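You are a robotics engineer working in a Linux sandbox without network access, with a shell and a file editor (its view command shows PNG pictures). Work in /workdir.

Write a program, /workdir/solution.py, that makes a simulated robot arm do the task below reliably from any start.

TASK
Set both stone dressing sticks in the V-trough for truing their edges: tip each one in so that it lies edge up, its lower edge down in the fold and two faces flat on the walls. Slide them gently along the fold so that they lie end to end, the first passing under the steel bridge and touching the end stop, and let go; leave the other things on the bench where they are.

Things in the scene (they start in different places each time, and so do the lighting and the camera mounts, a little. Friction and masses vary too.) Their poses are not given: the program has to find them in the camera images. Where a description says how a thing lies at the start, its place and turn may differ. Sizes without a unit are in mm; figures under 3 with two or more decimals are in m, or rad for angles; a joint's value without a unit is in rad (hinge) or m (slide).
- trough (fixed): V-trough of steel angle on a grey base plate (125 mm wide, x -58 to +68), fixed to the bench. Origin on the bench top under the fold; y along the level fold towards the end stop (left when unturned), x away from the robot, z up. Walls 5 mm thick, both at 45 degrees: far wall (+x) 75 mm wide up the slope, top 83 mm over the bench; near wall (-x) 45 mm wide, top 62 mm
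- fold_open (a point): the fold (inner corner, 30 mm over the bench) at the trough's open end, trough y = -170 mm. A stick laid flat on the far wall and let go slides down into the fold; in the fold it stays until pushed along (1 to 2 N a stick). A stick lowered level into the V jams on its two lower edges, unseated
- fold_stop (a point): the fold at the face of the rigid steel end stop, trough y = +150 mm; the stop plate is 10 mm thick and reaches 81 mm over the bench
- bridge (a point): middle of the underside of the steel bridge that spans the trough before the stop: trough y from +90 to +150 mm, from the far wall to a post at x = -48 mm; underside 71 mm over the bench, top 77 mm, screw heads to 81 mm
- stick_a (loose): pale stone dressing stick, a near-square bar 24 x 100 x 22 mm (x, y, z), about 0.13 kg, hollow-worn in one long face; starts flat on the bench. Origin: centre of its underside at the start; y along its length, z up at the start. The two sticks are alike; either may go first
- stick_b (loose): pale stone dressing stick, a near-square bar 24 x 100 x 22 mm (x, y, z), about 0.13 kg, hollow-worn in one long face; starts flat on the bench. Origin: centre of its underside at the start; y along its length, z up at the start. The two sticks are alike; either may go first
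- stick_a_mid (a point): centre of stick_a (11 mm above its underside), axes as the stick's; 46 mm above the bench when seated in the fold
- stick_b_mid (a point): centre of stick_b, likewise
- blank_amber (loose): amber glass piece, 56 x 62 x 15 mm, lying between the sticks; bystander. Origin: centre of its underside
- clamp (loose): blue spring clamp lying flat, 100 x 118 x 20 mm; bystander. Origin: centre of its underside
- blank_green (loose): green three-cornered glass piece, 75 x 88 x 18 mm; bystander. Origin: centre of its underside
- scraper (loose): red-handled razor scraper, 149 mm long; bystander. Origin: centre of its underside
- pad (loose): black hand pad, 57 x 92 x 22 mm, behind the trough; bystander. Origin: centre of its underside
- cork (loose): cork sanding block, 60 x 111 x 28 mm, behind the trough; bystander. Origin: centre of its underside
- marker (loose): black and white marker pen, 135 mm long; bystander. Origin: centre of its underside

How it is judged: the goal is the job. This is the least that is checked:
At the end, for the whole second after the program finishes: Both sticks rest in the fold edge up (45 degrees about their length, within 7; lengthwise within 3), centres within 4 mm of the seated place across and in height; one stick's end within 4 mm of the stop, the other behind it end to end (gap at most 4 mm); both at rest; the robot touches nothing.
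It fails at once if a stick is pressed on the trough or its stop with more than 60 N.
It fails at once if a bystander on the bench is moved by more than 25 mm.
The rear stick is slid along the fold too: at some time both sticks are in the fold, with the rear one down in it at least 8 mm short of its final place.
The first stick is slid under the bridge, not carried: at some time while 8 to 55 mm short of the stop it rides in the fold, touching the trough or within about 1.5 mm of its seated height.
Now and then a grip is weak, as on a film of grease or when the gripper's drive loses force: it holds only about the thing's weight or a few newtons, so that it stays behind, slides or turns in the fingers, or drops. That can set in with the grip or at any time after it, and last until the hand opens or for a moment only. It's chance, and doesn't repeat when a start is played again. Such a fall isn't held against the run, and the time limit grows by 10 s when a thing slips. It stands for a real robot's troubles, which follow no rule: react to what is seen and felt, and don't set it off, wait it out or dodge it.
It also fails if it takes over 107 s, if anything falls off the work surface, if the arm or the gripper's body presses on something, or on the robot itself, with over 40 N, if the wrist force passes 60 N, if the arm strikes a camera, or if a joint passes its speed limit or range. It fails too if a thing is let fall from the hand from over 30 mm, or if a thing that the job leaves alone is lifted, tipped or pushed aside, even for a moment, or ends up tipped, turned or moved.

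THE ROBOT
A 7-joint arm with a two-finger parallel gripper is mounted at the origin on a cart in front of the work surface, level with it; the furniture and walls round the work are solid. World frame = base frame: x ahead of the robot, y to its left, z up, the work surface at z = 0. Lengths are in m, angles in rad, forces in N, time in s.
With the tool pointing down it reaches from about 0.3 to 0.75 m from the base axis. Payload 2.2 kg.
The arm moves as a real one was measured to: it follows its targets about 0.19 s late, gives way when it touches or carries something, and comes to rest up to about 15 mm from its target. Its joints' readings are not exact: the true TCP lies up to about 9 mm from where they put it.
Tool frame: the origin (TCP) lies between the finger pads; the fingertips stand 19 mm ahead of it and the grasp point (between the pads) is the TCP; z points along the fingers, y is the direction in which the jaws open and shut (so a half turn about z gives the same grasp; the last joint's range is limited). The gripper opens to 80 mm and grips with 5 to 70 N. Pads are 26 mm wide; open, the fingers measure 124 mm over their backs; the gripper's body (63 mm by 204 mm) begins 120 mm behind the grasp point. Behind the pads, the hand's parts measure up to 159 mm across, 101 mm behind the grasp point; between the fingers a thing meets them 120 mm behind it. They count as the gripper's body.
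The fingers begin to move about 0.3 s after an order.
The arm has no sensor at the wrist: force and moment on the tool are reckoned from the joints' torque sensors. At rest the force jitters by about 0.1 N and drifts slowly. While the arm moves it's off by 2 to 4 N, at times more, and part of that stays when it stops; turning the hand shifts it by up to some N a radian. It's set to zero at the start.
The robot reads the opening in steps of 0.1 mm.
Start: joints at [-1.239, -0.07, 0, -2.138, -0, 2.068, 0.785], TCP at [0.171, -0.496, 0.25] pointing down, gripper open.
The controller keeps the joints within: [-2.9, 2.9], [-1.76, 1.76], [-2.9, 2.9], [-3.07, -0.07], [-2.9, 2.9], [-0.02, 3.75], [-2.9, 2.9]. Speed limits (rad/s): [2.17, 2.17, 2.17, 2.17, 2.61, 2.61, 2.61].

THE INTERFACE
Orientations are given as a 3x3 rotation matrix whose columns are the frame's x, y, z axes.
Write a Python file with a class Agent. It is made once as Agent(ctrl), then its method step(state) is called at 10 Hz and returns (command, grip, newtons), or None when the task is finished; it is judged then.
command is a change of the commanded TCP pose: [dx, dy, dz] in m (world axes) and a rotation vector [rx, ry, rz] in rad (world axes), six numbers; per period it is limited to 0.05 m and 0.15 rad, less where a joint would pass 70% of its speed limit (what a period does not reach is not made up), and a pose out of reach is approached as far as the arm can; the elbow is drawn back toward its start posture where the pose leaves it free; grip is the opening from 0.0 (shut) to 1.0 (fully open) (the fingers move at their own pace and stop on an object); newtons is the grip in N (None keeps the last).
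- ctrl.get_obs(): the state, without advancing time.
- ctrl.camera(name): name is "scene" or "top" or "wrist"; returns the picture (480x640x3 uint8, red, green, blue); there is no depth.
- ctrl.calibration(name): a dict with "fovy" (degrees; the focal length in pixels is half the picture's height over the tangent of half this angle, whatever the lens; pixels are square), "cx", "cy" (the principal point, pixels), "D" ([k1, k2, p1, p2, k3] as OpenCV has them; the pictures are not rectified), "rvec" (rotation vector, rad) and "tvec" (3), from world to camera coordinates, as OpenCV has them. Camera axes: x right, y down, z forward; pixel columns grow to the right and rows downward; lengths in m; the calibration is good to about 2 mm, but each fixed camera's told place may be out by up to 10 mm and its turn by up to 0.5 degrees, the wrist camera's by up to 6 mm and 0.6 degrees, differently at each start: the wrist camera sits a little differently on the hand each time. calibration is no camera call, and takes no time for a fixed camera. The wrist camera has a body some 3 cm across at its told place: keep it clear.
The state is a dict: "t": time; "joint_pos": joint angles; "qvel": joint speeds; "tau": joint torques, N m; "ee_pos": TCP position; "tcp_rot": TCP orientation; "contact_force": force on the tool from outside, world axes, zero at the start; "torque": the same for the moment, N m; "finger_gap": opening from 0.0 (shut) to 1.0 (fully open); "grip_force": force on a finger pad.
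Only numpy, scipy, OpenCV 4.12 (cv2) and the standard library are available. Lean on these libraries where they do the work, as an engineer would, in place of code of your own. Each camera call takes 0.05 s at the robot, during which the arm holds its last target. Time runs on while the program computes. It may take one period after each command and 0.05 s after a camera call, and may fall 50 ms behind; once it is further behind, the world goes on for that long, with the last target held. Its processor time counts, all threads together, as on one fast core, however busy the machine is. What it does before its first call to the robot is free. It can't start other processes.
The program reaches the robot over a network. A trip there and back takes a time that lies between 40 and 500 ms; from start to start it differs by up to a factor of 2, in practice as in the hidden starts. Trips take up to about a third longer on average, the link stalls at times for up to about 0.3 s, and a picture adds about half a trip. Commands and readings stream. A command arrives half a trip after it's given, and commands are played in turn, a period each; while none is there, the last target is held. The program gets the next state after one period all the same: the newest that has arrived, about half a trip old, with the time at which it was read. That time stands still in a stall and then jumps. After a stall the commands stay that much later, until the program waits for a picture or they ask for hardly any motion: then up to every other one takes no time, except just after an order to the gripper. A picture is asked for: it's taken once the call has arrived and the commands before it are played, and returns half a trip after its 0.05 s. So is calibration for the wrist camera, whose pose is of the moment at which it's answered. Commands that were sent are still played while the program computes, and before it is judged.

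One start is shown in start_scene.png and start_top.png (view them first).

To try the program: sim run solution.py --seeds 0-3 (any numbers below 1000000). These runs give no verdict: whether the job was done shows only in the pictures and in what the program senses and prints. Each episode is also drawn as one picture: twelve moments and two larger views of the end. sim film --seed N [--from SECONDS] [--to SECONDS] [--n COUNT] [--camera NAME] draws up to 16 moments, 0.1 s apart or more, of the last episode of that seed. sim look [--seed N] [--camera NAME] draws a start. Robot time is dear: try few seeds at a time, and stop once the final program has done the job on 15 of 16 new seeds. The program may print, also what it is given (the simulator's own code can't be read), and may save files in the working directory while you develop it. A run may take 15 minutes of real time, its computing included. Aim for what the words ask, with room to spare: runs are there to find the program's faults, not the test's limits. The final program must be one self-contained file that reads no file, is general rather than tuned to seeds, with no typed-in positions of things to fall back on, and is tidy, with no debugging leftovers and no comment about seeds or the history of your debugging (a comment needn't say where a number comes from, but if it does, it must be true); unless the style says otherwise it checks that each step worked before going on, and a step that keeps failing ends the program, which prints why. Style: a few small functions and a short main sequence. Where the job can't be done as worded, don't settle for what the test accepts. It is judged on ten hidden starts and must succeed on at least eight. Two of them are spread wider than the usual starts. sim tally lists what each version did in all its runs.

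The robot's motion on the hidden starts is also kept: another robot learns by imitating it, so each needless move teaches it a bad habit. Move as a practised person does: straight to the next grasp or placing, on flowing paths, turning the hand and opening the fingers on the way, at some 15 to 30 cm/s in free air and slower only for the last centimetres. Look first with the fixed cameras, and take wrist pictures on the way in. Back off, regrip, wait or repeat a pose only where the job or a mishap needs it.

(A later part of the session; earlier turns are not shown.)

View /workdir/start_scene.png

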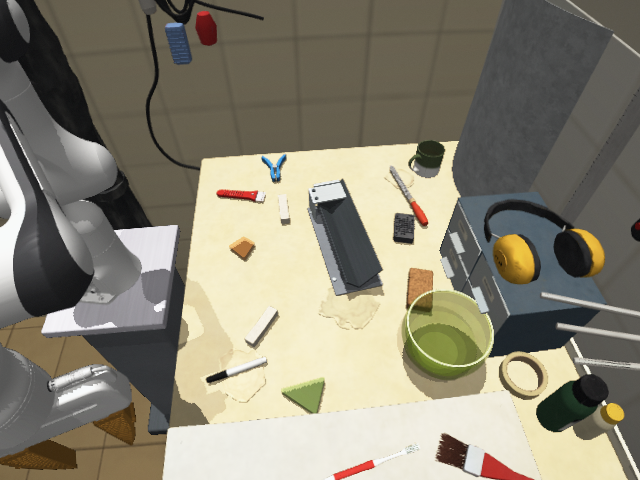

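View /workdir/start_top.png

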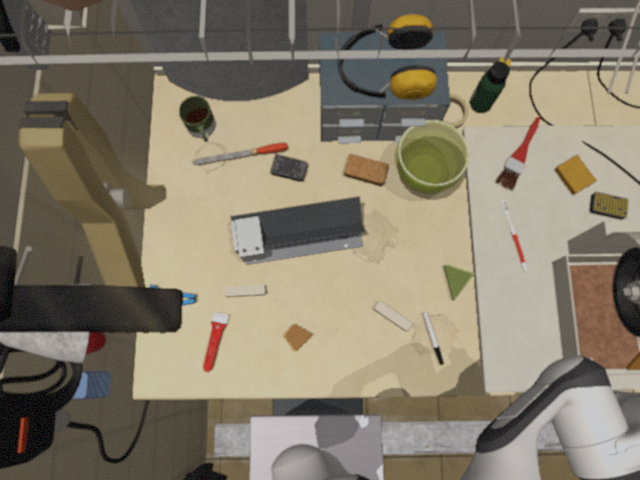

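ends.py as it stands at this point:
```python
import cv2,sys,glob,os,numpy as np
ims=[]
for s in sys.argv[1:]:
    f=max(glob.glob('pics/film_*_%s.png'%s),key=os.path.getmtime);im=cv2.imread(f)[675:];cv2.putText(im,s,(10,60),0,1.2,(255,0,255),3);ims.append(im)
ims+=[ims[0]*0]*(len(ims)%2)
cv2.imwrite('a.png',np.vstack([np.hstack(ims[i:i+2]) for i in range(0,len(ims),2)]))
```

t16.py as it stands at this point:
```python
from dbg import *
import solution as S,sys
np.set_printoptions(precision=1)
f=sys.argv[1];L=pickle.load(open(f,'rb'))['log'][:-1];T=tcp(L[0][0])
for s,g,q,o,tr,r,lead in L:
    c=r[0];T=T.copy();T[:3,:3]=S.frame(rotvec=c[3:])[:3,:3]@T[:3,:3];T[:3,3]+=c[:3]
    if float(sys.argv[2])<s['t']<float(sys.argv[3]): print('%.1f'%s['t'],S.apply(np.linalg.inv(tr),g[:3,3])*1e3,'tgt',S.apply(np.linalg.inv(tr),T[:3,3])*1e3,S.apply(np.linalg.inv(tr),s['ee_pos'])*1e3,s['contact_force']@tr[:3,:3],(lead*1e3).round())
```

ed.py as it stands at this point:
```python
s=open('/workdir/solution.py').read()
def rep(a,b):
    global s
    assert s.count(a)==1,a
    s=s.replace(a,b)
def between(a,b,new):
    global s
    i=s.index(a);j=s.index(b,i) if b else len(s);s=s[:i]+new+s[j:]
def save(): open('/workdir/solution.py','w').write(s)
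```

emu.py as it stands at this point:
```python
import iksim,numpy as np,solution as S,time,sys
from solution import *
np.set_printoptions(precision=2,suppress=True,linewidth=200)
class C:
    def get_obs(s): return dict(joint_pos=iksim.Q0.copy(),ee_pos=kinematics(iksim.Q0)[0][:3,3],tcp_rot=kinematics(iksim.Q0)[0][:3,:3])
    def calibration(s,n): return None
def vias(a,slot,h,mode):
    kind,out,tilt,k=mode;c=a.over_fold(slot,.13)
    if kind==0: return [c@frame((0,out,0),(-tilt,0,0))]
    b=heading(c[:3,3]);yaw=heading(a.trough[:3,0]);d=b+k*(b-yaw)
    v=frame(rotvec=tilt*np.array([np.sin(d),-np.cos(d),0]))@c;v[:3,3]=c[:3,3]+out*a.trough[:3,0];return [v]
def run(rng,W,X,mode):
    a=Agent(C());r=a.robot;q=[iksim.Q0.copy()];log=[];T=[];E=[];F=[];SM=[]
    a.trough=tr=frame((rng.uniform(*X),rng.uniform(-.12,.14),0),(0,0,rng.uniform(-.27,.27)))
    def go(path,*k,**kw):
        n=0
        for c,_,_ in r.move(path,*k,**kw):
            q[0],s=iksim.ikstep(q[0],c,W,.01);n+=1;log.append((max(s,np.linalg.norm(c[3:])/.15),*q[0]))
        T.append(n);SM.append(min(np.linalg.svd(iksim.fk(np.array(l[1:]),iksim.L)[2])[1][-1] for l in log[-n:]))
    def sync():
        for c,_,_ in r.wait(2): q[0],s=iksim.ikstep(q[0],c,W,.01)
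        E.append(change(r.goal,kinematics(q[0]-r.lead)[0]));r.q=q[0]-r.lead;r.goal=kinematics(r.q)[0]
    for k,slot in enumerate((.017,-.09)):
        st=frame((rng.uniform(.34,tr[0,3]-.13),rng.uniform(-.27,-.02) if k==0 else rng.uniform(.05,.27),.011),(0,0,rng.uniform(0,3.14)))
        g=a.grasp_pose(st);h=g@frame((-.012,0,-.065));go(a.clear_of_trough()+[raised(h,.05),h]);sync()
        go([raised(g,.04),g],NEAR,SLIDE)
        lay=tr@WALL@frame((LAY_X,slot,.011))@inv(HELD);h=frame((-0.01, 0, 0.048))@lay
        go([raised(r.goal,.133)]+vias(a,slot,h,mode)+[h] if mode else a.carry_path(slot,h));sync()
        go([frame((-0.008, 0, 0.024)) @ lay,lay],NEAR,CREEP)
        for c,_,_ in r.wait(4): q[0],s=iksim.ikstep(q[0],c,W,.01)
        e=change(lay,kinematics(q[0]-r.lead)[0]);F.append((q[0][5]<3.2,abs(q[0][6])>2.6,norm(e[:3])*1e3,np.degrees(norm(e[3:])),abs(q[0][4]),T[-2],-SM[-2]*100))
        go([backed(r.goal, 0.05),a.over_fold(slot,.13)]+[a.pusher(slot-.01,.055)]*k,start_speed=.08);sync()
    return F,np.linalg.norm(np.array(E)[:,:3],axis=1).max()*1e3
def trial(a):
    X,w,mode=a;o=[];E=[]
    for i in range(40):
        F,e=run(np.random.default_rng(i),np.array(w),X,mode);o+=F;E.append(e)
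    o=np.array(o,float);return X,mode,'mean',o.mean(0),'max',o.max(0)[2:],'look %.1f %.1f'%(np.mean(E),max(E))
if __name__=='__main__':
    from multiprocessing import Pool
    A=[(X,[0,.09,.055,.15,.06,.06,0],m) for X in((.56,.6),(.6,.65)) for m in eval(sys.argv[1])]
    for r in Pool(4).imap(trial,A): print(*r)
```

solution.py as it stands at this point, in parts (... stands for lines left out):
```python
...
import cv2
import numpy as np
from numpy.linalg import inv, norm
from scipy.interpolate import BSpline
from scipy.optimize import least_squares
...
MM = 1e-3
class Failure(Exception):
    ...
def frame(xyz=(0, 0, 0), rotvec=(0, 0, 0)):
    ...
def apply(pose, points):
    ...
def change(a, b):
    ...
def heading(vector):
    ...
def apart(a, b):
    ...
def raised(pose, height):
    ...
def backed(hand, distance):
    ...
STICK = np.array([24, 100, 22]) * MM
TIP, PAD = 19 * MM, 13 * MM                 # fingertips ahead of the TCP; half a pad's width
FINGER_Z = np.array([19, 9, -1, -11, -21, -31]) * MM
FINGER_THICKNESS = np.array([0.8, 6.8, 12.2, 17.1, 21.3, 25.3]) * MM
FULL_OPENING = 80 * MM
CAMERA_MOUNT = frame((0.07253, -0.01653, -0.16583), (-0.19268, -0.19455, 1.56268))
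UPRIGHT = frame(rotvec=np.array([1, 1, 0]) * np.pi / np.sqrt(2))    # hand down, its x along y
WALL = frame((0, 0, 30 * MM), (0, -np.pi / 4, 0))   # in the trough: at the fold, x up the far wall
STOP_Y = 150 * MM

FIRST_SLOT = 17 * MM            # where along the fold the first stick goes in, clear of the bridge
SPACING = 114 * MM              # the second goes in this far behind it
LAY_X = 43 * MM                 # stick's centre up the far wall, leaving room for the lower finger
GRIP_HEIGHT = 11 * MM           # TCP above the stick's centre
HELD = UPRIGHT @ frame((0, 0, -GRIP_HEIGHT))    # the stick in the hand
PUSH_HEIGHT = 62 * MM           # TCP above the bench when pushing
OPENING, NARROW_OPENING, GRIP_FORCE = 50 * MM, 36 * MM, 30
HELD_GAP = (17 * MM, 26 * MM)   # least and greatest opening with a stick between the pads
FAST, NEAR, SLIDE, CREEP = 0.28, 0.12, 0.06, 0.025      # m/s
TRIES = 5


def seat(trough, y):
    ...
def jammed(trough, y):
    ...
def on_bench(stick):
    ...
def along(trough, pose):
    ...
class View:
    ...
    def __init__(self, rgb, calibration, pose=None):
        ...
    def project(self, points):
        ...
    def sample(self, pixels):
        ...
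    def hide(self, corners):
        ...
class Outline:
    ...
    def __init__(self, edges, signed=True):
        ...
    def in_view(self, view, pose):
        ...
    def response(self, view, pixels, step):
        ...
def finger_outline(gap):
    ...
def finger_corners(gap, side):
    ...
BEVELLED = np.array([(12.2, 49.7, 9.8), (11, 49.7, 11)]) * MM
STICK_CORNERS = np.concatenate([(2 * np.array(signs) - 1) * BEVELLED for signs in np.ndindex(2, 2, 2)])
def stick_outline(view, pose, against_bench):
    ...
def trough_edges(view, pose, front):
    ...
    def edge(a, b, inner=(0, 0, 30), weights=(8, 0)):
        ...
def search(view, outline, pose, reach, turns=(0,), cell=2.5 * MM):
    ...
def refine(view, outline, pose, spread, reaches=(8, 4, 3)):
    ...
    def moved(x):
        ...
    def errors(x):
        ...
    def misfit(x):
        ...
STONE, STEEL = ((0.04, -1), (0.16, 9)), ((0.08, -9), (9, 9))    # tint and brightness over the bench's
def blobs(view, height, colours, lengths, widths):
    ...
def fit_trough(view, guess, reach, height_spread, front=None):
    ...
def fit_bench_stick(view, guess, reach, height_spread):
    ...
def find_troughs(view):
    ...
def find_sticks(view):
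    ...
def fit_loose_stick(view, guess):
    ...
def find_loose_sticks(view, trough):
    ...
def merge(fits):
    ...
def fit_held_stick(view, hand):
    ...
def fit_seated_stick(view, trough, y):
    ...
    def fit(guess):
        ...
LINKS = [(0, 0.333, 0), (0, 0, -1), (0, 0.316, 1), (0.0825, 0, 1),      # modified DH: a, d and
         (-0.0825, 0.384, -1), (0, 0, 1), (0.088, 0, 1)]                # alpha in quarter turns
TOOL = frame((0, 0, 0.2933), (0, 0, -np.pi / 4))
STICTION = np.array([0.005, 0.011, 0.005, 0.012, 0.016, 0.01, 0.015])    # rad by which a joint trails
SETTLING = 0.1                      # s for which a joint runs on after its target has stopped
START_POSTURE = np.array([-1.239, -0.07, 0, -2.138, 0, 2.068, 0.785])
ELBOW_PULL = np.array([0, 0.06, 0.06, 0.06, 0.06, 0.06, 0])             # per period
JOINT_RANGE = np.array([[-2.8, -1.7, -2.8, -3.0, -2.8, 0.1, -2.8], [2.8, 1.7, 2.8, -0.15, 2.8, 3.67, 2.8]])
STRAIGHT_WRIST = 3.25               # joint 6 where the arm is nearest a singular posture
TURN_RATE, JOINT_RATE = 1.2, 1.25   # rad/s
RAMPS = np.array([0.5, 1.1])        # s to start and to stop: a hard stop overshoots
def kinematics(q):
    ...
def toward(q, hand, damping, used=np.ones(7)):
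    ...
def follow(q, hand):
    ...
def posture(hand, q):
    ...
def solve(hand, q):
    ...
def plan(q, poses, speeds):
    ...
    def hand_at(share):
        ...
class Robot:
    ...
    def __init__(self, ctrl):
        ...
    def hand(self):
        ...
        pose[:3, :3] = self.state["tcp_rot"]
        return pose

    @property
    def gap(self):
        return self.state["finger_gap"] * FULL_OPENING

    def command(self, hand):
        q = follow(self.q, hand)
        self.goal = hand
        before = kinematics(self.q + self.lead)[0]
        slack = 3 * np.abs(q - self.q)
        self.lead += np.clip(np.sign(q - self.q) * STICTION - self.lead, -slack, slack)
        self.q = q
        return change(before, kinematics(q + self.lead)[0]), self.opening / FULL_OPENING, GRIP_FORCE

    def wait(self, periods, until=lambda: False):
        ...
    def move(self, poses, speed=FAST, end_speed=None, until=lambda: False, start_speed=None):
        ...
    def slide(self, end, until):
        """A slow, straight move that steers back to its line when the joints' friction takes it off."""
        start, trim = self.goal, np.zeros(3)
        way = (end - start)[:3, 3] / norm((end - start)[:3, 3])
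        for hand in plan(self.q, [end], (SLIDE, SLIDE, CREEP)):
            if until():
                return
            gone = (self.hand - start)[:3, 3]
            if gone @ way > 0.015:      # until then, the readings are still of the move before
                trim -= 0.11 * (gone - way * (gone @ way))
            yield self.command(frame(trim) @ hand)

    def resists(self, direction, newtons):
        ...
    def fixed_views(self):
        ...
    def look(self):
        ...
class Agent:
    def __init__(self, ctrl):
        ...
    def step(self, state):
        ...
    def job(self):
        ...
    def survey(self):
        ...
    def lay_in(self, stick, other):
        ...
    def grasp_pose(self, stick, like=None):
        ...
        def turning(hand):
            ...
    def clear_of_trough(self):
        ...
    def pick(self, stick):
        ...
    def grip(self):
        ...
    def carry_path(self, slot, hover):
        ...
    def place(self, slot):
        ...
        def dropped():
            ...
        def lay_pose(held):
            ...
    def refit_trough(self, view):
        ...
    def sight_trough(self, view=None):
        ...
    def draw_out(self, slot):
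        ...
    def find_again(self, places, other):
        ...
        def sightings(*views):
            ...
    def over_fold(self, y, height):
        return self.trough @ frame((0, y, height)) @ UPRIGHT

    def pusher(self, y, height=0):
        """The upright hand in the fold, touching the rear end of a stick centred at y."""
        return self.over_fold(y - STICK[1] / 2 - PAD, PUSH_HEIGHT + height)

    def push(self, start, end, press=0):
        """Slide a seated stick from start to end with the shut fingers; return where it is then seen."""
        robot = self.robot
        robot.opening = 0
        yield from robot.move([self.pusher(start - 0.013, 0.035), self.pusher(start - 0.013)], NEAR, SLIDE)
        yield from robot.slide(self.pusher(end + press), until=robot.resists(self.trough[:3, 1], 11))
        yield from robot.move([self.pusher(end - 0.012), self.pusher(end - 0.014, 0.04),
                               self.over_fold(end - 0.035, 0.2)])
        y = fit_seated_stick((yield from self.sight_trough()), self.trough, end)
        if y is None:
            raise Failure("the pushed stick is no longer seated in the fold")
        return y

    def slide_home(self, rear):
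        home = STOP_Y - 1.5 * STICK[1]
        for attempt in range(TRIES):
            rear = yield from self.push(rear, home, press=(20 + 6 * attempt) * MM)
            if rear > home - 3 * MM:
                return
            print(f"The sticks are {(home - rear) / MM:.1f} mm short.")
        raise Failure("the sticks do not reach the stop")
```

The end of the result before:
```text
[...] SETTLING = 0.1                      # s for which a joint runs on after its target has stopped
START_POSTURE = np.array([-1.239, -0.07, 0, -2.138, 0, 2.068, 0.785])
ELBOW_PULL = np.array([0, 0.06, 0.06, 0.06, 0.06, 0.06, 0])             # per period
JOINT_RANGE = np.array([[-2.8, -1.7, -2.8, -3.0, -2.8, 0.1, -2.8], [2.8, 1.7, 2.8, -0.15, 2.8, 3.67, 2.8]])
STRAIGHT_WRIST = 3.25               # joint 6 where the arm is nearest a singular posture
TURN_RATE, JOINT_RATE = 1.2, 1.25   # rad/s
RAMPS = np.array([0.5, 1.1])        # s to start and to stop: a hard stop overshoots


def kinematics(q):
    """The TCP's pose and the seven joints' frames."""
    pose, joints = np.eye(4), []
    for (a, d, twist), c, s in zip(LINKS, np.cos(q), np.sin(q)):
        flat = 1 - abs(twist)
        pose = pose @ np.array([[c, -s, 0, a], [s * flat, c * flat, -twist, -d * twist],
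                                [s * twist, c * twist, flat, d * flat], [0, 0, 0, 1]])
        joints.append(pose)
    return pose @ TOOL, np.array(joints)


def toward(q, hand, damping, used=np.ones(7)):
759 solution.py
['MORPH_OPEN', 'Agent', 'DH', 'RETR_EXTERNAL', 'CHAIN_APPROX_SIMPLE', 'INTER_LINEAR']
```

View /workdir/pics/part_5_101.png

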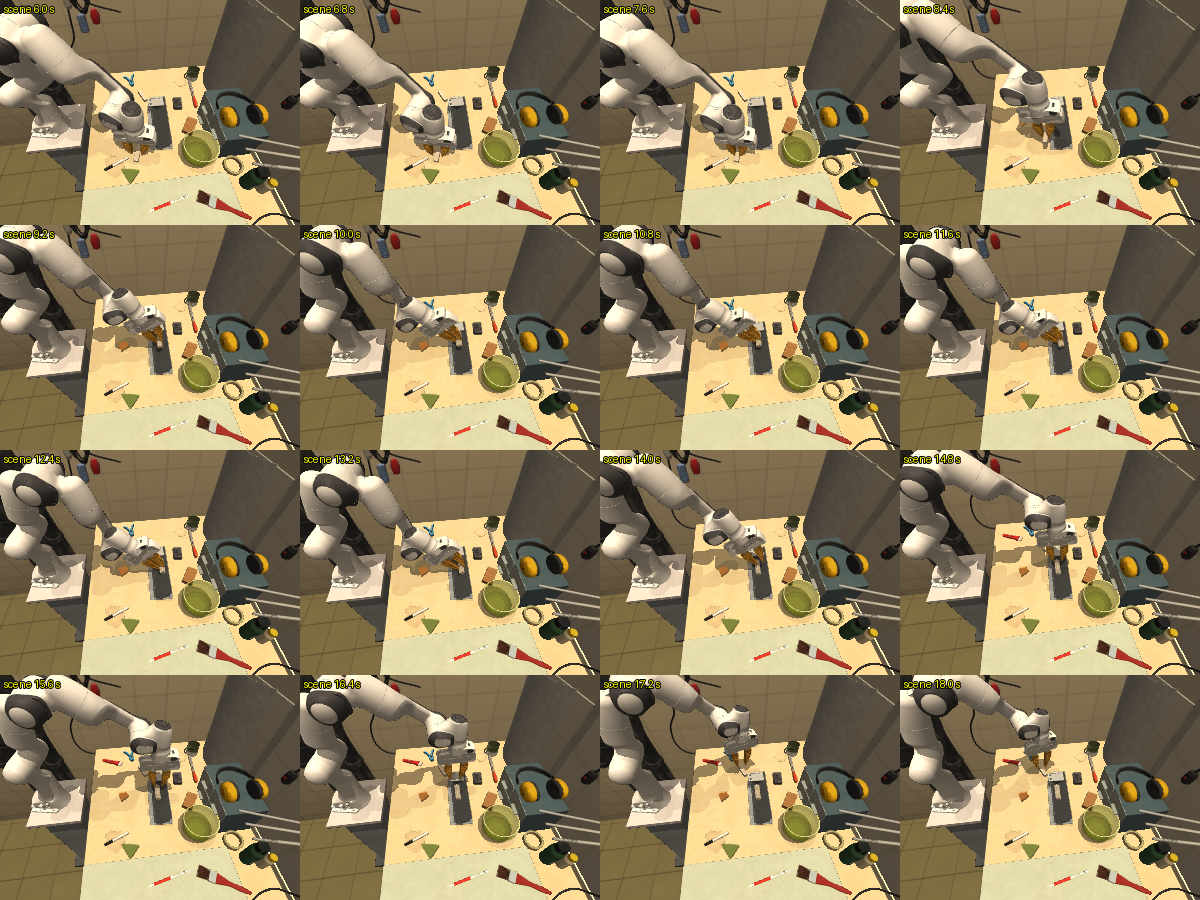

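```bash
cd /workdir && sim run solution.py --seeds 104-109 | grep -v drawn; python3 ends.py 104 105 106 107 108 109
```

View /workdir/a.png

```text
seed 104: ran (36.34 s, 0.13 s of it while the program computed)
  peaks (forces smoothed over 0.04 s; joint_speed as a share of its limit): {'wrist_N': 7.83, 'joint_speed': 0.46}
  printed:
    Both sticks are seated end to end at the stop.
seed 105: ran (37.67 s, 0.25 s of it while the program computed)
  peaks (forces smoothed over 0.04 s; joint_speed as a share of its limit): {'wrist_N': 9.97, 'joint_speed': 0.45}
  printed:
    Both sticks are seated end to end at the stop.
seed 106: ran (40.75 s, 0.3 s of it while the program computed)
  peaks (forces smoothed over 0.04 s; joint_speed as a share of its limit): {'wrist_N': 10.4, 'joint_speed': 0.6}
  printed:
    Giving up: the pushed stick is no longer seated in the fold.
seed 107: ran (37.53 s, 0.2 s of it while the program computed)
  peaks (forces smoothed over 0.04 s; joint_speed as a share of its limit): {'wrist_N': 9.02, 'joint_speed': 0.46}
  printed:
    Both sticks are seated end to end at the stop.
seed 108: ran (37.34 s, 0.23 s of it while the program computed)
  peaks (forces smoothed over 0.04 s; joint_speed as a share of its limit): {'wrist_N': 8.76, 'joint_speed': 0.69}
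  printed:
    Both sticks are seated end to end at the stop.
seed 109: ran (39.25 s, 0.31 s of it while the program computed)
  peaks (forces smoothed over 0.04 s; joint_speed as a share of its limit): {'wrist_N': 8.11, 'joint_speed': 0.65}
  printed:
    Both sticks are seated end to end at the stop.
6 run
```

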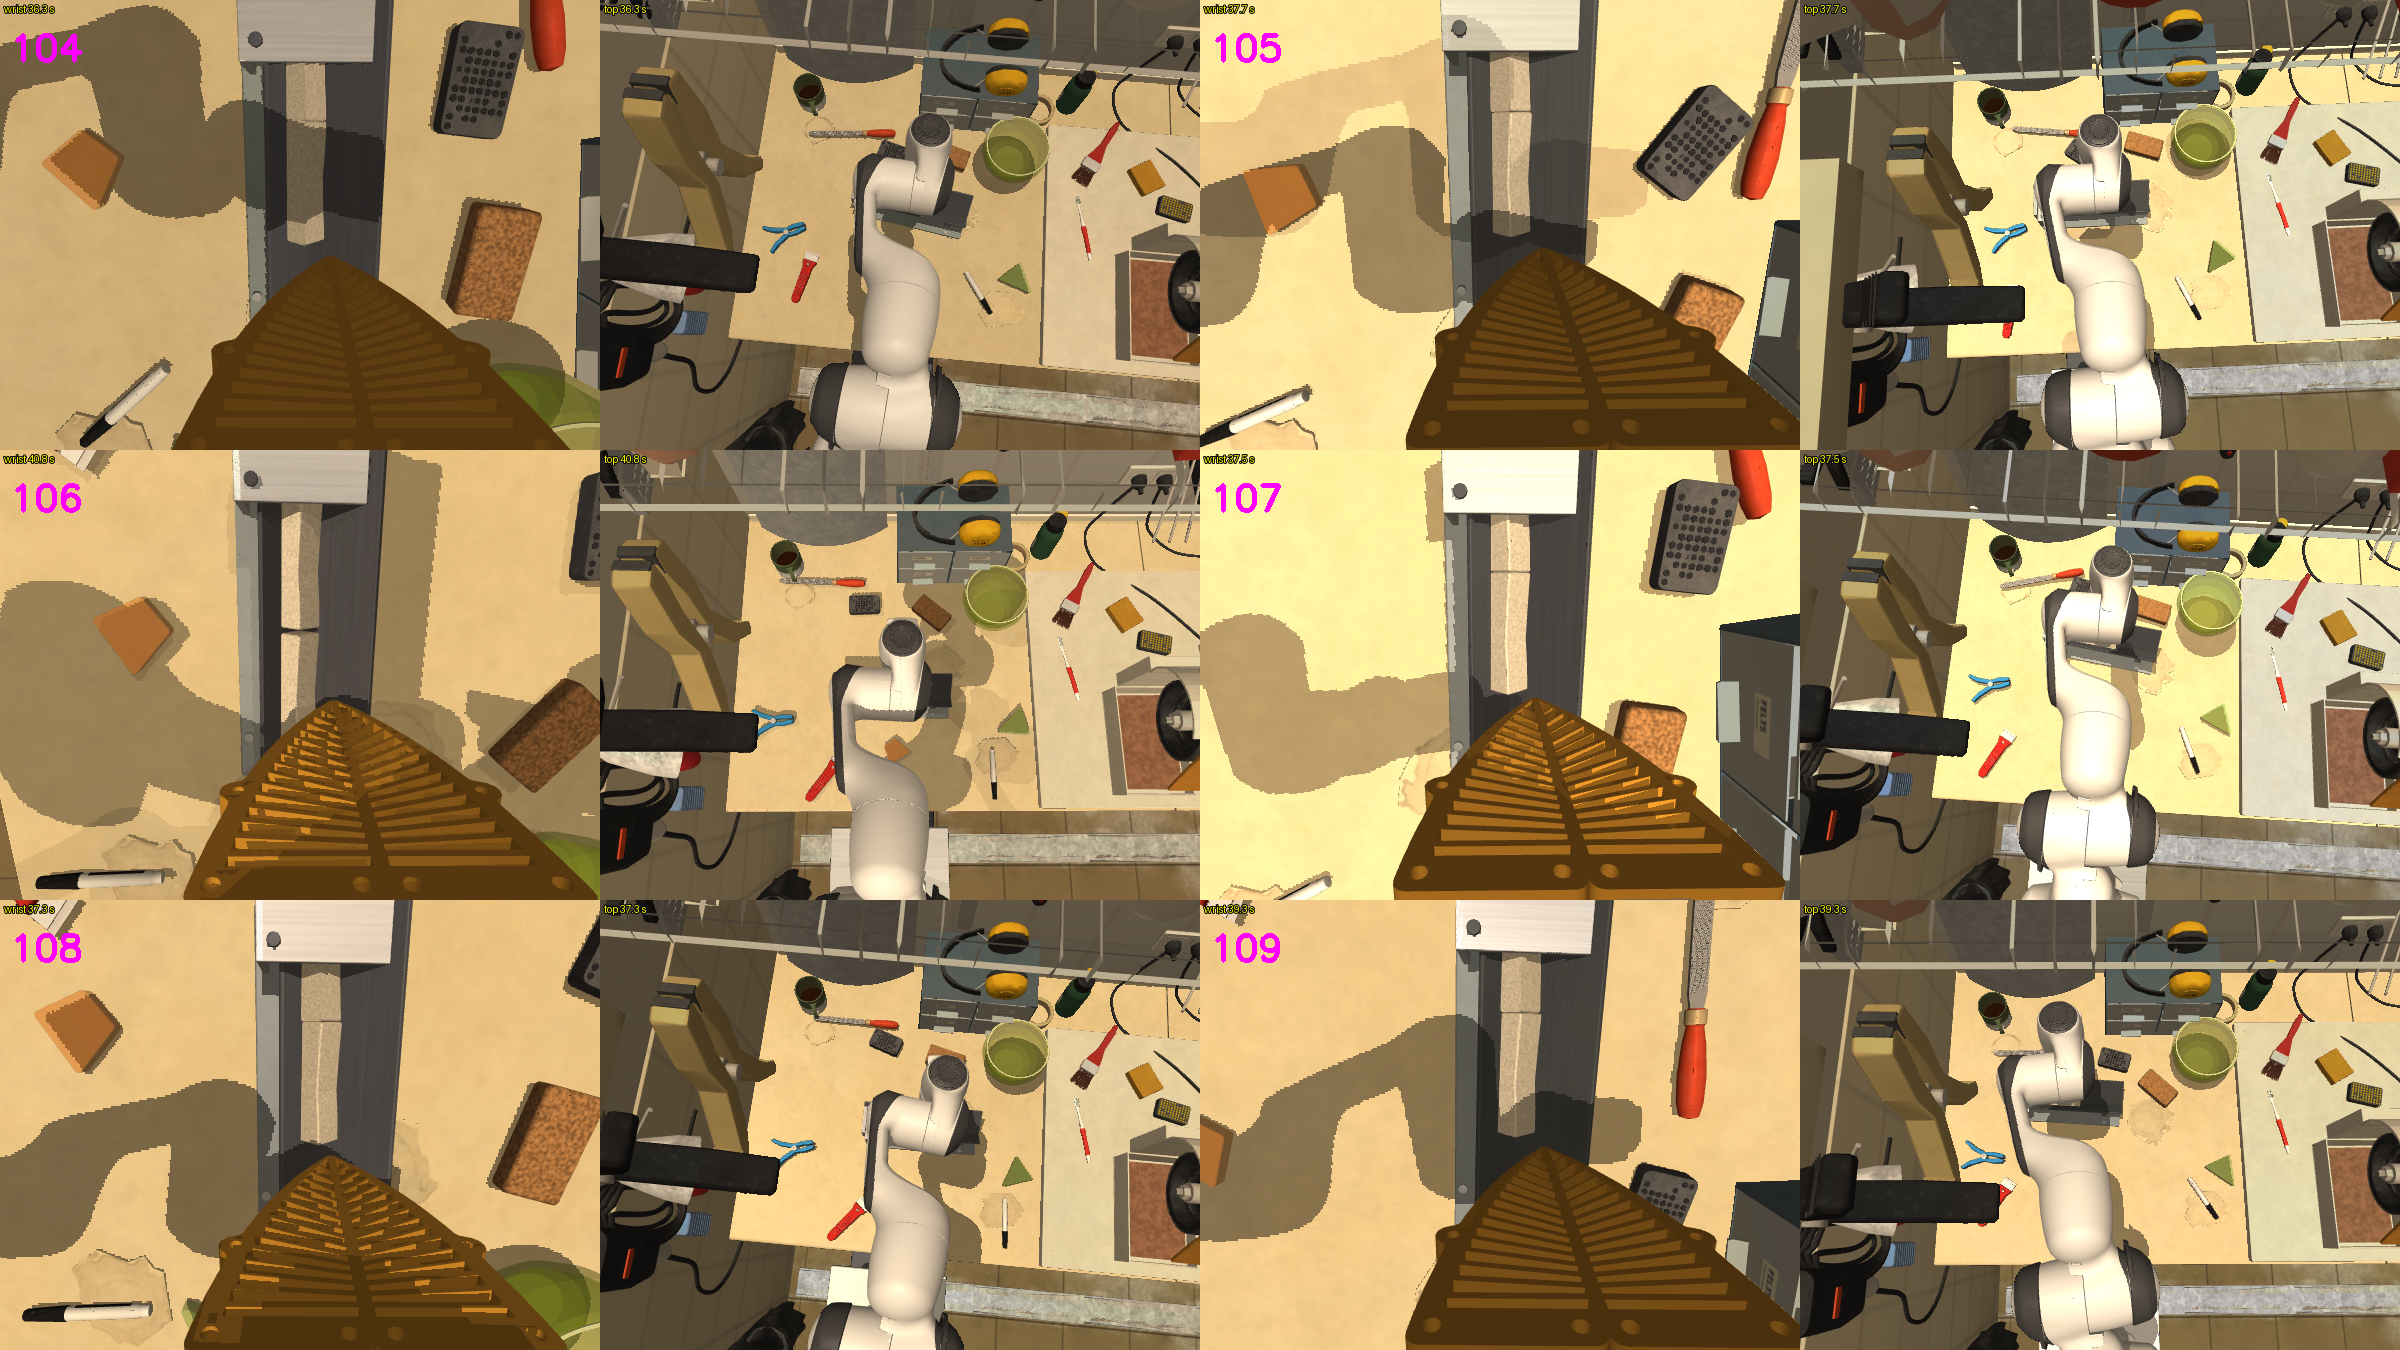

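```bash
cd /workdir && export OMP_NUM_THREADS=1; sim run dev.py --seeds 106 | tee l.txt; f=$(grep -o '/workdir/d/r_.*pkl' l.txt); python3 t16.py $f 31 39; sim film --seed 106 --from 32.5 --to 38.5 --n 16 --camera wrist
```

```text
seed 106: ran (54.76 s, 0.49 s of it while the program computed)
  peaks (forces smoothed over 0.04 s; joint_speed as a share of its limit): {'wrist_N': 10.89, 'joint_speed': 0.61}
  printed:
    5.8 look err [-7.2  5.8 -7.6] [0.8 1.1 0.3] v0.006
    5.8 stick [ 399.4 -247.4   14.2    0.     0.1  -46.8] d [ 4.3 -6.   3.2] q0.95
    8.1 grip err [ 0.8 -1.9  2.3] [ 0.  -0.4  0.1] 22.706086956521737
    11.9 look err [-3.  -6.7 -6.2] [ 0.7  4.7 -0.9] v0.001
    11.9 held [  0.3   1.7 -12.6   0.3   0.    0. ] q0.83
    11.9 trough [515.7   2.5   3.9  -0.3  -0.1   0.4] d [8.3 9.2 3.9] q1.00
    14.4 release [39.8 11.1 28.9] [ 7.6 -0.4  0.5] F [-0.8  1.3  1.3]
    17.2 look err [-0.2 -5.3 -0.8] [-0.4 -0.3 -0.1] v0.010
    17.2 trough [515.7  -7.3   4.7  -0.9  -0.2   0.3] d [-0.  -9.8  0.8] q1.00
    17.2 seated 15.1 [-1.  -1.9  0.9 -0.2 -0.  -0.7] q0.96 rival 0.51
    20.3 look err [-7.2 -5.9 -5.4] [-0.6  1.4 -0.2] v0.009
    20.3 stick [422.7 216.4  14.3  -0.1   0.1  78.3] d [8.7 0.5 3.3] q1.00
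    22.7 grip err [-6.7 -6.4 -2.7] [-0.3  1.1 -0.2] 22.817391304347826
    26.7 look err [ 0.5  4.1 -2.5] [-1.3  4.4 -0.4] v0.020
    26.7 held [  0.2  -3.  -12.1   0.3   0.    0. ] q0.96
    26.7 trough [512.2  -0.1   2.8  -0.7  -0.8   0.4] d [-3.5  7.3 -1.9] q1.00
    29.2 release [ 49.  -95.5  28.5] [ 6.6 -0.  -0. ] F [ 1.3  2.6 -0.1]
    32.2 look err [8.  3.8 7.9] [ 0.2 -2.  -0.3] v0.012
    32.2 trough [511.1  -5.1   2.6  -1.4  -0.7   0.5] d [-1.1 -5.1 -0.2] q1.00
    32.2 seated -100.6 [-1.9 -1.7 -0.8  0.  -0.  -0.1] q0.94 rival 0.37
    36.6 slide [   4. -174.   67.] [   9. -144.   70.] [  10. -106.   70.] [ 10. -75.  70.]
    39.2 look err [12.7 -1.4 14.1] [-0.4 -2.5 -0. ] v0.001
    39.2 trough [515.1 -12.3   5.4  -1.3  -0.7  -0.3] d [ 4.  -7.1  2.8] q1.00
    39.2 seated -41.0 [ -0.7 -41.    0.7   0.    0.   -0. ] q1.00 rival 0.44
    The sticks are 41.0 mm short.
    43.7 slide [  -5. -117.   62.] [  7. -88.  68.] [  9. -57.  69.]
    46.3 look err [10.9  1.2 12.1] [-0.4 -2.1  0.2] v0.001
    46.3 trough [515.1 -11.7   5.5  -1.3  -0.7  -0.3] d [-0.   0.6  0. ] q1.00
    46.3 seated -29.9 [ -0.4 -29.9   0.9  -0.    0.    0. ] q1.00 rival 0.63
    The sticks are 29.9 mm short.
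    50.6 slide [  -5. -105.   60.] [  5. -78.  65.] [  4. -56.  65.]
    53.2 look err [ 9.3  1.1 10.3] [-0.3 -1.8  0.2] v0.003
    53.2 trough [515.1 -11.7   5.5  -1.4  -0.7  -0.3] d [-0. -0.  0.] q1.00
    53.2 seated 1.2 [-0.6  1.2  0.8 -0.  -0.  -0.2] q0.76 rival 0.56
    Both sticks are seated end to end at the stop.
    /workdir/d/r_515_-11.pkl
seed 106 drawn, picture: /workdir/pics/film_47_106.png
1 run
31.0 [   0.  -171.9  117. ] tgt [   7.  -172.7  125.1] [  -5.1 -112.4  138.1] [-1.8 -6.4  0.7] [  1.  11.  -5.  12.  16. -10. -15.]
31.1 [   0.  -171.9  117. ] tgt [   7.6 -170.9  125.2] [  -3.5 -118.9  139.8] [-1.3 -7.6  1.5] [  5.  11.  -5.  12.  16. -10. -15.]
31.1 [   0.  -171.9  117. ] tgt [   7.6 -170.9  125.2] [  -2.4 -125.3  140.1] [-1.2 -7.9  0.4] [  5.  11.  -5.  12.  16. -10. -15.]
31.2 [   8.2 -165.5  122.2] tgt [  10.1 -166.6  125.4] [   0.3 -134.8  137.1] [-0.9 -8.  -0.6] [  5.  19.  -5.  17.  -9. -26.  -9.]
32.3 [   6.3 -168.   115.8] tgt [  14.5 -172.5  124.7] [   8.4 -165.3  123.1] [-2.6 -9.4  2. ] [  5.  11.  -5.  17. -16.  -8.  -1.]
32.4 [   4.  -171.2  105.7] tgt [  16.1 -176.8  115.3] [   8.3 -165.5  123.1] [-2.8 -9.3  1.2] [  5.  11.  -5.  15. -16.  10.  12.]
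32.5 [   2.2 -173.6   95.3] tgt [  12.6 -178.5  103.4] [   8.3 -165.5  123.1] [-2.8 -9.1  1.2] [  5.  11.  -5.  11. -16.  10.  15.]
32.6 [   1.1 -175.    86.5] tgt [   9.7 -179.1   93. ] [   8.3 -165.5  123.1] [-2.8 -9.1  1.2] [  5.  11.  -5.   7. -16.  10.  15.]
32.7 [   0.6 -175.8   79.7] tgt [   7.5 -179.2   85. ] [   8.3 -165.5  123.1] [-2.8 -9.   1.3] [  5.  11.  -5.   4. -16.  10.  15.]
32.8 [   0.3 -176.2   74.2] tgt [   5.8 -179.1   78.5] [   8.4 -165.5  123.2] [-3.  -9.1  1.2] [  5.  11.  -5.   2. -16.  10.  15.]
32.9 [   0.1 -176.5   69.2] tgt [   4.3 -178.8   72.6] [   9.3 -165.   123.7] [-2.1 -7.8  0.4] [  5.  11.  -5.  -1. -16.  10.  15.]
33.0 [   0.  -176.6   65.4] tgt [   3.3 -178.5   68.1] [  10.  -165.   124.2] [-2.2 -8.4  0.5] [  5.  11.  -5.  -3. -16.  10.  15.]
33.1 [   0.  -176.6   63. ] tgt [   2.7 -178.1   65.3] [  10.9 -166.8  124.5] [-1.  -8.4  0.4] [  5.  11.  -5.  -4. -15.  10.  14.]
33.1 [   0.  -176.6   62.1] tgt [   2.5 -177.7   64.2] [  11.3 -168.6  123.4] [-0.2 -6.3  0.4] [  5.  11.  -5.  -4. -12.  10.  11.]
33.2 [   0.  -176.6   62. ] tgt [   2.5 -177.3   64.1] [  10.6 -172.2  117.2] [-0.8 -8.9  2.1] [ 5. 11. -5. -4. -7. 10.  8.]
33.4 [   0. -176.   62.] tgt [   1.9 -176.1   64.1] [   7.5 -176.    96.9] [-0.3 -9.4  1. ] [ 5.  9. -5. -6. -3. 10.  8.]
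33.5 [   0.  -172.1   62. ] tgt [   1.2 -171.9   66.6] [   6.1 -176.2   87.2] [-0.2 -7.4  2.1] [  5.   1.  -5. -12.   0.  10.  15.]
33.6 [   0.  -166.2   62. ] tgt [   4.2 -167.3   72.9] [   5.  -175.8   79. ] [-0.4 -7.9  1.4] [  5. -11.  -5. -12.   2.  10.  15.]
33.7 [   0.  -160.2   62. ] tgt [   4.2 -161.3   72.9] [   4.2 -175.4   73.6] [ 0.2 -8.2  2. ] [  5. -11.  -5. -12.   3.  10.  15.]
33.8 [   0.  -154.3   62. ] tgt [   4.2 -155.2   72.9] [   3.6 -175.    70. ] [-0.4 -7.5  2.6] [  5. -11.  -5. -12.   4.  10.  15.]
33.9 [   0.  -148.3   62. ] tgt [   4.3 -149.1   72.9] [   3.3 -174.8   68. ] [-3.2 -8.1  2.2] [  5. -11.  -5. -12.   5.  10.  15.]
34.0 [   0.  -142.4   62. ] tgt [   4.3 -142.9   72.9] [   3.2 -174.9   67. ] [-2.1 -7.5  2.1] [  5. -11.  -4. -12.   6.  10.  15.]
34.1 [   0.  -136.5   62. ] tgt [   4.4 -136.7   72.9] [   3.1 -174.8   66.8] [-2.2 -6.9  2. ] [  5. -11.  -4. -12.   7.  10.  15.]
34.2 [   0.  -130.5   62. ] tgt [   4.5 -130.4   72.9] [   3.5 -173.7   66.6] [-1.9 -7.4  3. ] [  5. -11.  -3. -12.   7.  10.  15.]
34.3 [   0.  -124.6   62. ] tgt [   4.6 -124.1   72.9] [   5.6 -171.    67.1] [-0.1 -8.6  0.7] [  5. -11.  -3. -12.   7.  10.  15.]
34.4 [   0.  -118.6   62. ] tgt [   4.6 -117.7   72.9] [   7.6 -167.    68.1] [-1.7 -9.6 -0.2] [  5. -11.  -2. -12.   7.  10.  15.]
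34.5 [  -1.  -112.7   61.2] tgt [   3.6 -111.7   72.1] [   9.  -161.    69.1] [-1.4 -8.   1. ] [  5. -11.  -2. -12.   7.  10.  15.]
34.6 [  -2.  -106.7   60.4] tgt [   2.6 -105.7   71.2] [   9.5 -154.    69.5] [-0.3 -8.7  0.2] [  5. -11.  -2. -12.   6.  10.  15.]
34.7 [  -3.1 -100.8   59.6] tgt [  1.5 -99.7  70.4] [   9.5 -147.7   69.6] [-1.6 -8.9 -0.1] [  5. -11.  -1. -12.   5.  10.  15.]
34.8 [ -4.1 -94.8  58.7] tgt [  0.5 -93.6  69.6] [   9.5 -143.6   69.5] [-1.1 -9.   1.3] [  5. -11.  -1. -12.   4.  10.  15.]
34.9 [ -5.2 -88.9  57.9] tgt [ -0.6 -87.5  68.8] [   9.6 -137.8   69.6] [-1.3 -9.8  0.8] [  5. -11.  -0. -12.   3.  10.  15.]
35.0 [ -6.3 -83.   57. ] tgt [ -1.6 -81.3  67.9] [   9.8 -130.4   69.8] [-1.3 -9.3  1.5] [  5. -11.   1. -12.   1.  10.  15.]
35.1 [ -7.4 -77.1  56.2] tgt [ -2.7 -75.4  67. ] [   9.9 -124.3   69.9] [-1.  -7.8  1.1] [  5. -11.   1. -12.  -1.  10.  15.]
35.2 [ -8.5 -72.   55.3] tgt [ -4.  -70.9  66.1] [  10.  -117.7   69.9] [ -1.5 -11.8   1.3] [  5. -11.   0. -12.  -2.  10.  15.]
35.3 [ -9.6 -67.7  54.4] tgt [ -5.3 -68.   65.2] [  10.1 -111.9   69.9] [-1.5 -9.7  2.4] [  5. -11.  -2. -12.  -3.  10.  15.]
35.4 [-10.7 -64.1  53.5] tgt [ -6.7 -65.9  64.3] [  10.1 -106.3   70. ] [ 0.2 -9.5  2.4] [  5. -11.  -5. -12.  -4.  10.  15.]
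35.5 [-11.8 -61.1  52.7] tgt [ -7.8 -62.9  63.4] [  10.2 -100.6   70.1] [ 0.1 -9.2  2.4] [  5. -11.  -5. -12.  -4.  10.  15.]
35.6 [-12.9 -58.5  51.8] tgt [ -8.9 -60.2  62.5] [ 10.2 -95.6  70.1] [ 1.1 -8.9  1.3] [  5. -11.  -5. -12.  -4.  10.  15.]
35.7 [-14.  -56.   50.9] tgt [-10.  -57.8  61.6] [ 10.2 -90.   70.1] [ 0.6 -9.5  2.3] [  5. -11.  -5. -12.  -4.  10.  15.]
35.8 [-15.2 -53.5  50. ] tgt [-11.1 -55.3  60.7] [ 10.2 -85.1  70.2] [  1.6 -10.4   3. ] [  5. -11.  -5. -12.  -4.  10.  15.]
35.9 [-16.3 -51.1  49.1] tgt [-12.3 -52.8  59.8] [ 10.3 -79.2  70.3] [ 1.  -9.6  3.4] [  5. -11.  -5. -12.  -4.  10.  15.]
36.0 [-17.4 -48.6  48.1] tgt [-13.4 -50.3  58.9] [ 10.3 -74.6  70.4] [  0.9 -10.9   2.6] [  5. -11.  -5. -12.  -4.  10.  15.]
36.1 [-18.6 -46.3  47.2] tgt [-14.5 -48.1  57.9] [ 10.2 -70.9  70.4] [  2.7 -10.6   1.9] [  5. -11.  -5. -12.  -4.  10.  15.]
36.2 [-19.7 -44.5  46.3] tgt [-15.6 -46.3  57. ] [ 10.2 -69.   70.4] [  2.  -10.2   3.4] [  5. -11.  -5. -12.  -4.  10.  15.]
36.3 [-20.8 -43.5  45.4] tgt [-16.8 -45.2  56.1] [ 10.1 -67.   70.4] [  2.1 -11.    4.6] [  5. -11.  -5. -12.  -3.  10.  15.]
36.4 [-21.9 -43.1  44.4] tgt [-17.9 -44.6  55.2] [ 10.1 -64.6  70.4] [  3.4 -11.2   5.1] [  5. -11.  -5. -12.  -2.  10.  15.]
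36.4 [-23.  -43.   43.5] tgt [-19.  -44.5  54.3] [ 10.  -64.   70.4] [  2.8 -11.1   4.2] [  5. -11.  -5. -12.   0.  10.  14.]
36.6 [-22.7 -43.5  43.8] tgt [-17.4 -45.   55.5] [ 10.  -59.9  70.4] [  3.5 -11.4   5.5] [  5. -11.  -5.  -8.   3.   7.   8.]
36.7 [-19.8 -47.4  46.2] tgt [ -8.9 -52.1  62.1] [  9.9 -57.7  70.4] [  4.7 -12.2   6.8] [ -0.  -8.  -5.  12.  11. -10. -15.]
36.8 [-13.2 -56.7  52.6] tgt [ -3.4 -63.2  67.3] [  9.9 -55.3  70.4] [  5.1 -12.8   7.9] [ -5.  -5.  -5.  12.  16. -10. -15.]
36.9 [ -3.9 -69.9  65.7] tgt [  7.  -76.6  83.5] [  9.8 -53.7  70.5] [  3.9 -11.9   7.8] [ -5. -11.  -5.  12.  16. -10. -15.]
37.0 [  0.  -75.4  89.2] tgt [ 10.5 -81.8 107.3] [  9.8 -53.   70.4] [  4.2 -11.6   7.5] [ -5. -11.  -5.  12.  16. -10. -15.]
37.1 [  0.  -69.  113.4] tgt [ 11.6 -64.4 131.9] [  9.8 -52.2  70.4] [  4.1 -11.9   7.8] [  5. -11.   5.  12.  16. -10.   7.]
37.2 [  0.  -61.4 135.1] tgt [ 11.1 -56.4 153.7] [  9.7 -51.9  70.4] [  4.2 -11.6   8. ] [  5. -11.   5.  12.  16. -10.  15.]
37.3 [  0.  -54.1 153.9] tgt [ 10.7 -48.8 172.6] [  9.6 -51.8  70.4] [  4.7 -11.2   8. ] [  5. -11.   5.  12.  16. -10.  15.]
37.4 [  0.  -47.8 169.5] tgt [ 10.3 -42.3 188.3] [  9.7 -52.   70.6] [  4.9 -10.1   6.4] [  5. -11.   5.  12.  16. -10.  15.]
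37.5 [  0.  -42.8 181.6] tgt [  9.9 -37.1 200.5] [ 10.  -52.7  71. ] [ 1.3 -6.6  3.5] [  5. -11.   5.  12.  16. -10.  15.]
37.6 [  0.  -39.1 190.3] tgt [  9.7 -33.3 209.2] [ 10.  -54.6  71.6] [ 1.6 -6.7  2.4] [  5. -11.   5.  12.  16. -10.  15.]
37.7 [  0.  -36.8 195.8] tgt [  9.5 -30.8 214.7] [  9.4 -62.5  74.5] [-1.  -6.9 -1.3] [  5. -11.   5.  12.  16. -10.  15.]
37.8 [  0.  -35.5 198.8] tgt [  9.4 -31.  217.7] [ 11.6 -75.4  87.5] [ -1.7 -10.7  -1.7] [  5. -11.   2.  12.  16. -10.  15.]
37.9 [  0.  -35.1 199.9] tgt [  9.2 -33.3 218.7] [ 15.7 -76.  107.3] [ -0.3 -10.   -0.8] [  5. -11.  -3.  12.  16. -10.  15.]
38.0 [  0. -35. 200.] tgt [  9.1 -34.1 218.9] [ 17.5 -73.1 119.2] [-0.8 -7.9 -1.3] [  5. -11.  -5.  12.  15. -10.  15.]
38.0 [  0. -35. 200.] tgt [  9.1 -34.2 218.8] [ 17.9 -71.8 123.2] [ 0.5 -8.6 -0.2] [  5. -11.  -5.  12.  15. -10.  15.]
38.1 [  0. -35. 200.] tgt [  9.1 -34.3 218.8] [ 19.4 -62.2 147.6] [-0.  -7.9  2.1] [  5. -11.  -5.  12.  14. -10.  15.]
38.3 [  9.2 -30.  210.5] tgt [  5.3 -27.3 212.8] [ 13.6 -36.4 186.5] [-1.8 -8.5  0.9] [  5.   3.  -5.  -2.  19. -21.   7.]
picture: /workdir/pics/part_6_106.png
```

```bash
cd /workdir && export OMP_NUM_THREADS=1; cp solution.py v6.py; cat > e13.py <<'EOF'
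from ed import *
rep("    def command(self, hand):\n","    def command(self, hand, stiction=STICTION):\n")
rep("np.sign(q - self.q) * STICTION - self.lead","np.sign(q - self.q) * stiction - self.lead")
rep('''        """A slow, straight move that steers back to its line when the joints' friction takes it off."""''','''        """A slow, straight move. Most joints hardly turn, so their friction is met by steering back
        to the line rather than by leading them."""''')
rep('''                trim -= 0.11 * (gone - way * (gone @ way))
            yield self.command(frame(trim) @ hand)''','''                trim = np.clip(trim - 0.09 * (gone - way * (gone @ way)), -0.008, 0.008)
            yield self.command(frame(trim) @ hand, stiction=0)''')
rep("PUSH_HEIGHT = 62 * MM           # TCP above the bench when pushing","PUSH_HEIGHT = 61 * MM           # TCP above the bench: the tips push where the stick fills the V")
between('''        yield from robot.move([self.pusher(end - 0.012)''','    def slide_home','''        path = [self.pusher(end - 0.012), self.pusher(end - 0.014, 0.04)]
        for expected in (end, end - 0.065):     # further back if the fingers have slipped past it
            yield from robot.move(path + [self.over_fold(expected - 0.035, 0.2)])
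            y = fit_seated_stick((yield from self.sight_trough()), self.trough, expected)
            if y is not None and y < end + 0.012:
                return y
            path = []
        raise Failure("the pushed stick is no longer seated in the fold")

''')
rep("press=(20 + 6 * attempt) * MM","press=(25 + 5 * attempt) * MM")
rep("def push(self, start, end, press=0):","def push(self, start, end, press=8 * MM):")
rep('''        """Slide a seated stick from start to end with the shut fingers; return where it is then seen."""''','''        """Slide a seated stick from start to end with the shut fingers, and return where it is then
        seen. The arm gives way, so it is sent `press` further."""''')
save()
EOF
python3 e13.py; sed -i 's/for X in((.56,.6),(.6,.65))/for X in((.49,.52),(.52,.54),(.54,.56),(.68,.73))/; s/rng.uniform(.34,tr/rng.uniform(.32,tr/' emu.py; python3 emu.py "[None,(1,.0,.5,.7),(1,-.04,.5,.7),(1,.09,.5,.7)]"
```

```text
(0.49, 0.52) None mean [ 0.03  0.    7.18  6.99  0.5  31.98 -1.36] max [152.75 106.12   2.55 221.    -0.17] look 10.1 103.3
(0.49, 0.52) (1, 0.0, 0.5, 0.7) mean [ 0.05  0.01  4.82  5.52  0.55 29.74 -2.57] max [22.19  8.26  2.57 50.   -0.44] look 7.3 36.3
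(0.49, 0.52) (1, -0.04, 0.5, 0.7) mean [ 0.11  0.09  5.4   6.74  0.57 28.88 -3.77] max [20.97 23.03  2.25 42.   -0.03] look 6.0 45.3
(0.49, 0.52) (1, 0.09, 0.5, 0.7) mean [ 0.    0.    5.65  5.8   0.48 30.39 -1.08] max [15.54  8.26  0.97 39.   -0.19] look 8.4 28.3
(0.52, 0.54) None mean [ 0.04  0.01  9.23  5.63  0.51 30.55 -1.28] max [495.27  79.2    2.26  70.    -0.09] look 51.9 1363.0
(0.52, 0.54) (1, 0.0, 0.5, 0.7) mean [ 0.06  0.01  3.14  4.56  0.53 29.18 -1.64] max [13.    7.16  2.41 59.   -0.11] look 18.9 584.9
(0.52, 0.54) (1, -0.04, 0.5, 0.7) mean [ 0.12  0.06  3.49  5.2   0.6  28.35 -2.8 ] max [13.78 18.74  2.29 37.   -0.31] look 8.0 120.8
(0.52, 0.54) (1, 0.09, 0.5, 0.7) mean [ 0.01  0.    4.03  4.77  0.47 30.11 -2.12] max [21.81  7.16  2.18 38.   -0.36] look 12.5 236.9
(0.54, 0.56) None mean [ 0.    0.    2.43  3.81  0.4  29.66 -2.08] max [12.61  6.28  0.96 38.   -0.32] look 5.9 18.2
(0.54, 0.56) (1, 0.0, 0.5, 0.7) mean [ 0.03  0.03  2.17  3.88  0.42 28.95 -1.26] max [ 6.86  7.6   1.79 38.   -0.17] look 4.1 11.9
(0.54, 0.56) (1, -0.04, 0.5, 0.7) mean [ 0.05  0.04  2.29  4.04  0.44 28.56 -2.01] max [11.   11.65  2.23 50.   -0.15] look 5.2 26.2
(0.54, 0.56) (1, 0.09, 0.5, 0.7) mean [ 0.    0.    2.36  3.78  0.4  30.29 -3.45] max [11.33  6.29  0.96 38.   -1.59] look 5.5 18.9
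(0.68, 0.73) None mean [  0.     0.     0.03   0.01   0.19  29.16 -10.34] max [ 0.08  0.01  0.41 36.   -6.61] look 0.1 0.2
(0.68, 0.73) (1, 0.0, 0.5, 0.7) mean [  0.     0.     0.03   0.01   0.19  29.02 -10.13] max [ 0.07  0.01  0.41 36.   -6.44] look 0.1 0.3
(0.68, 0.73) (1, -0.04, 0.5, 0.7) mean [ 0.    0.    0.03  0.01  0.19 28.36 -9.12] max [ 0.07  0.01  0.41 36.   -5.61] look 0.1 0.3
(0.68, 0.73) (1, 0.09, 0.5, 0.7) mean [  0.     0.     0.03   0.01   0.18  30.85 -11.31] max [ 0.07  0.01  0.41 37.   -7.65] look 0.1 0.2
```

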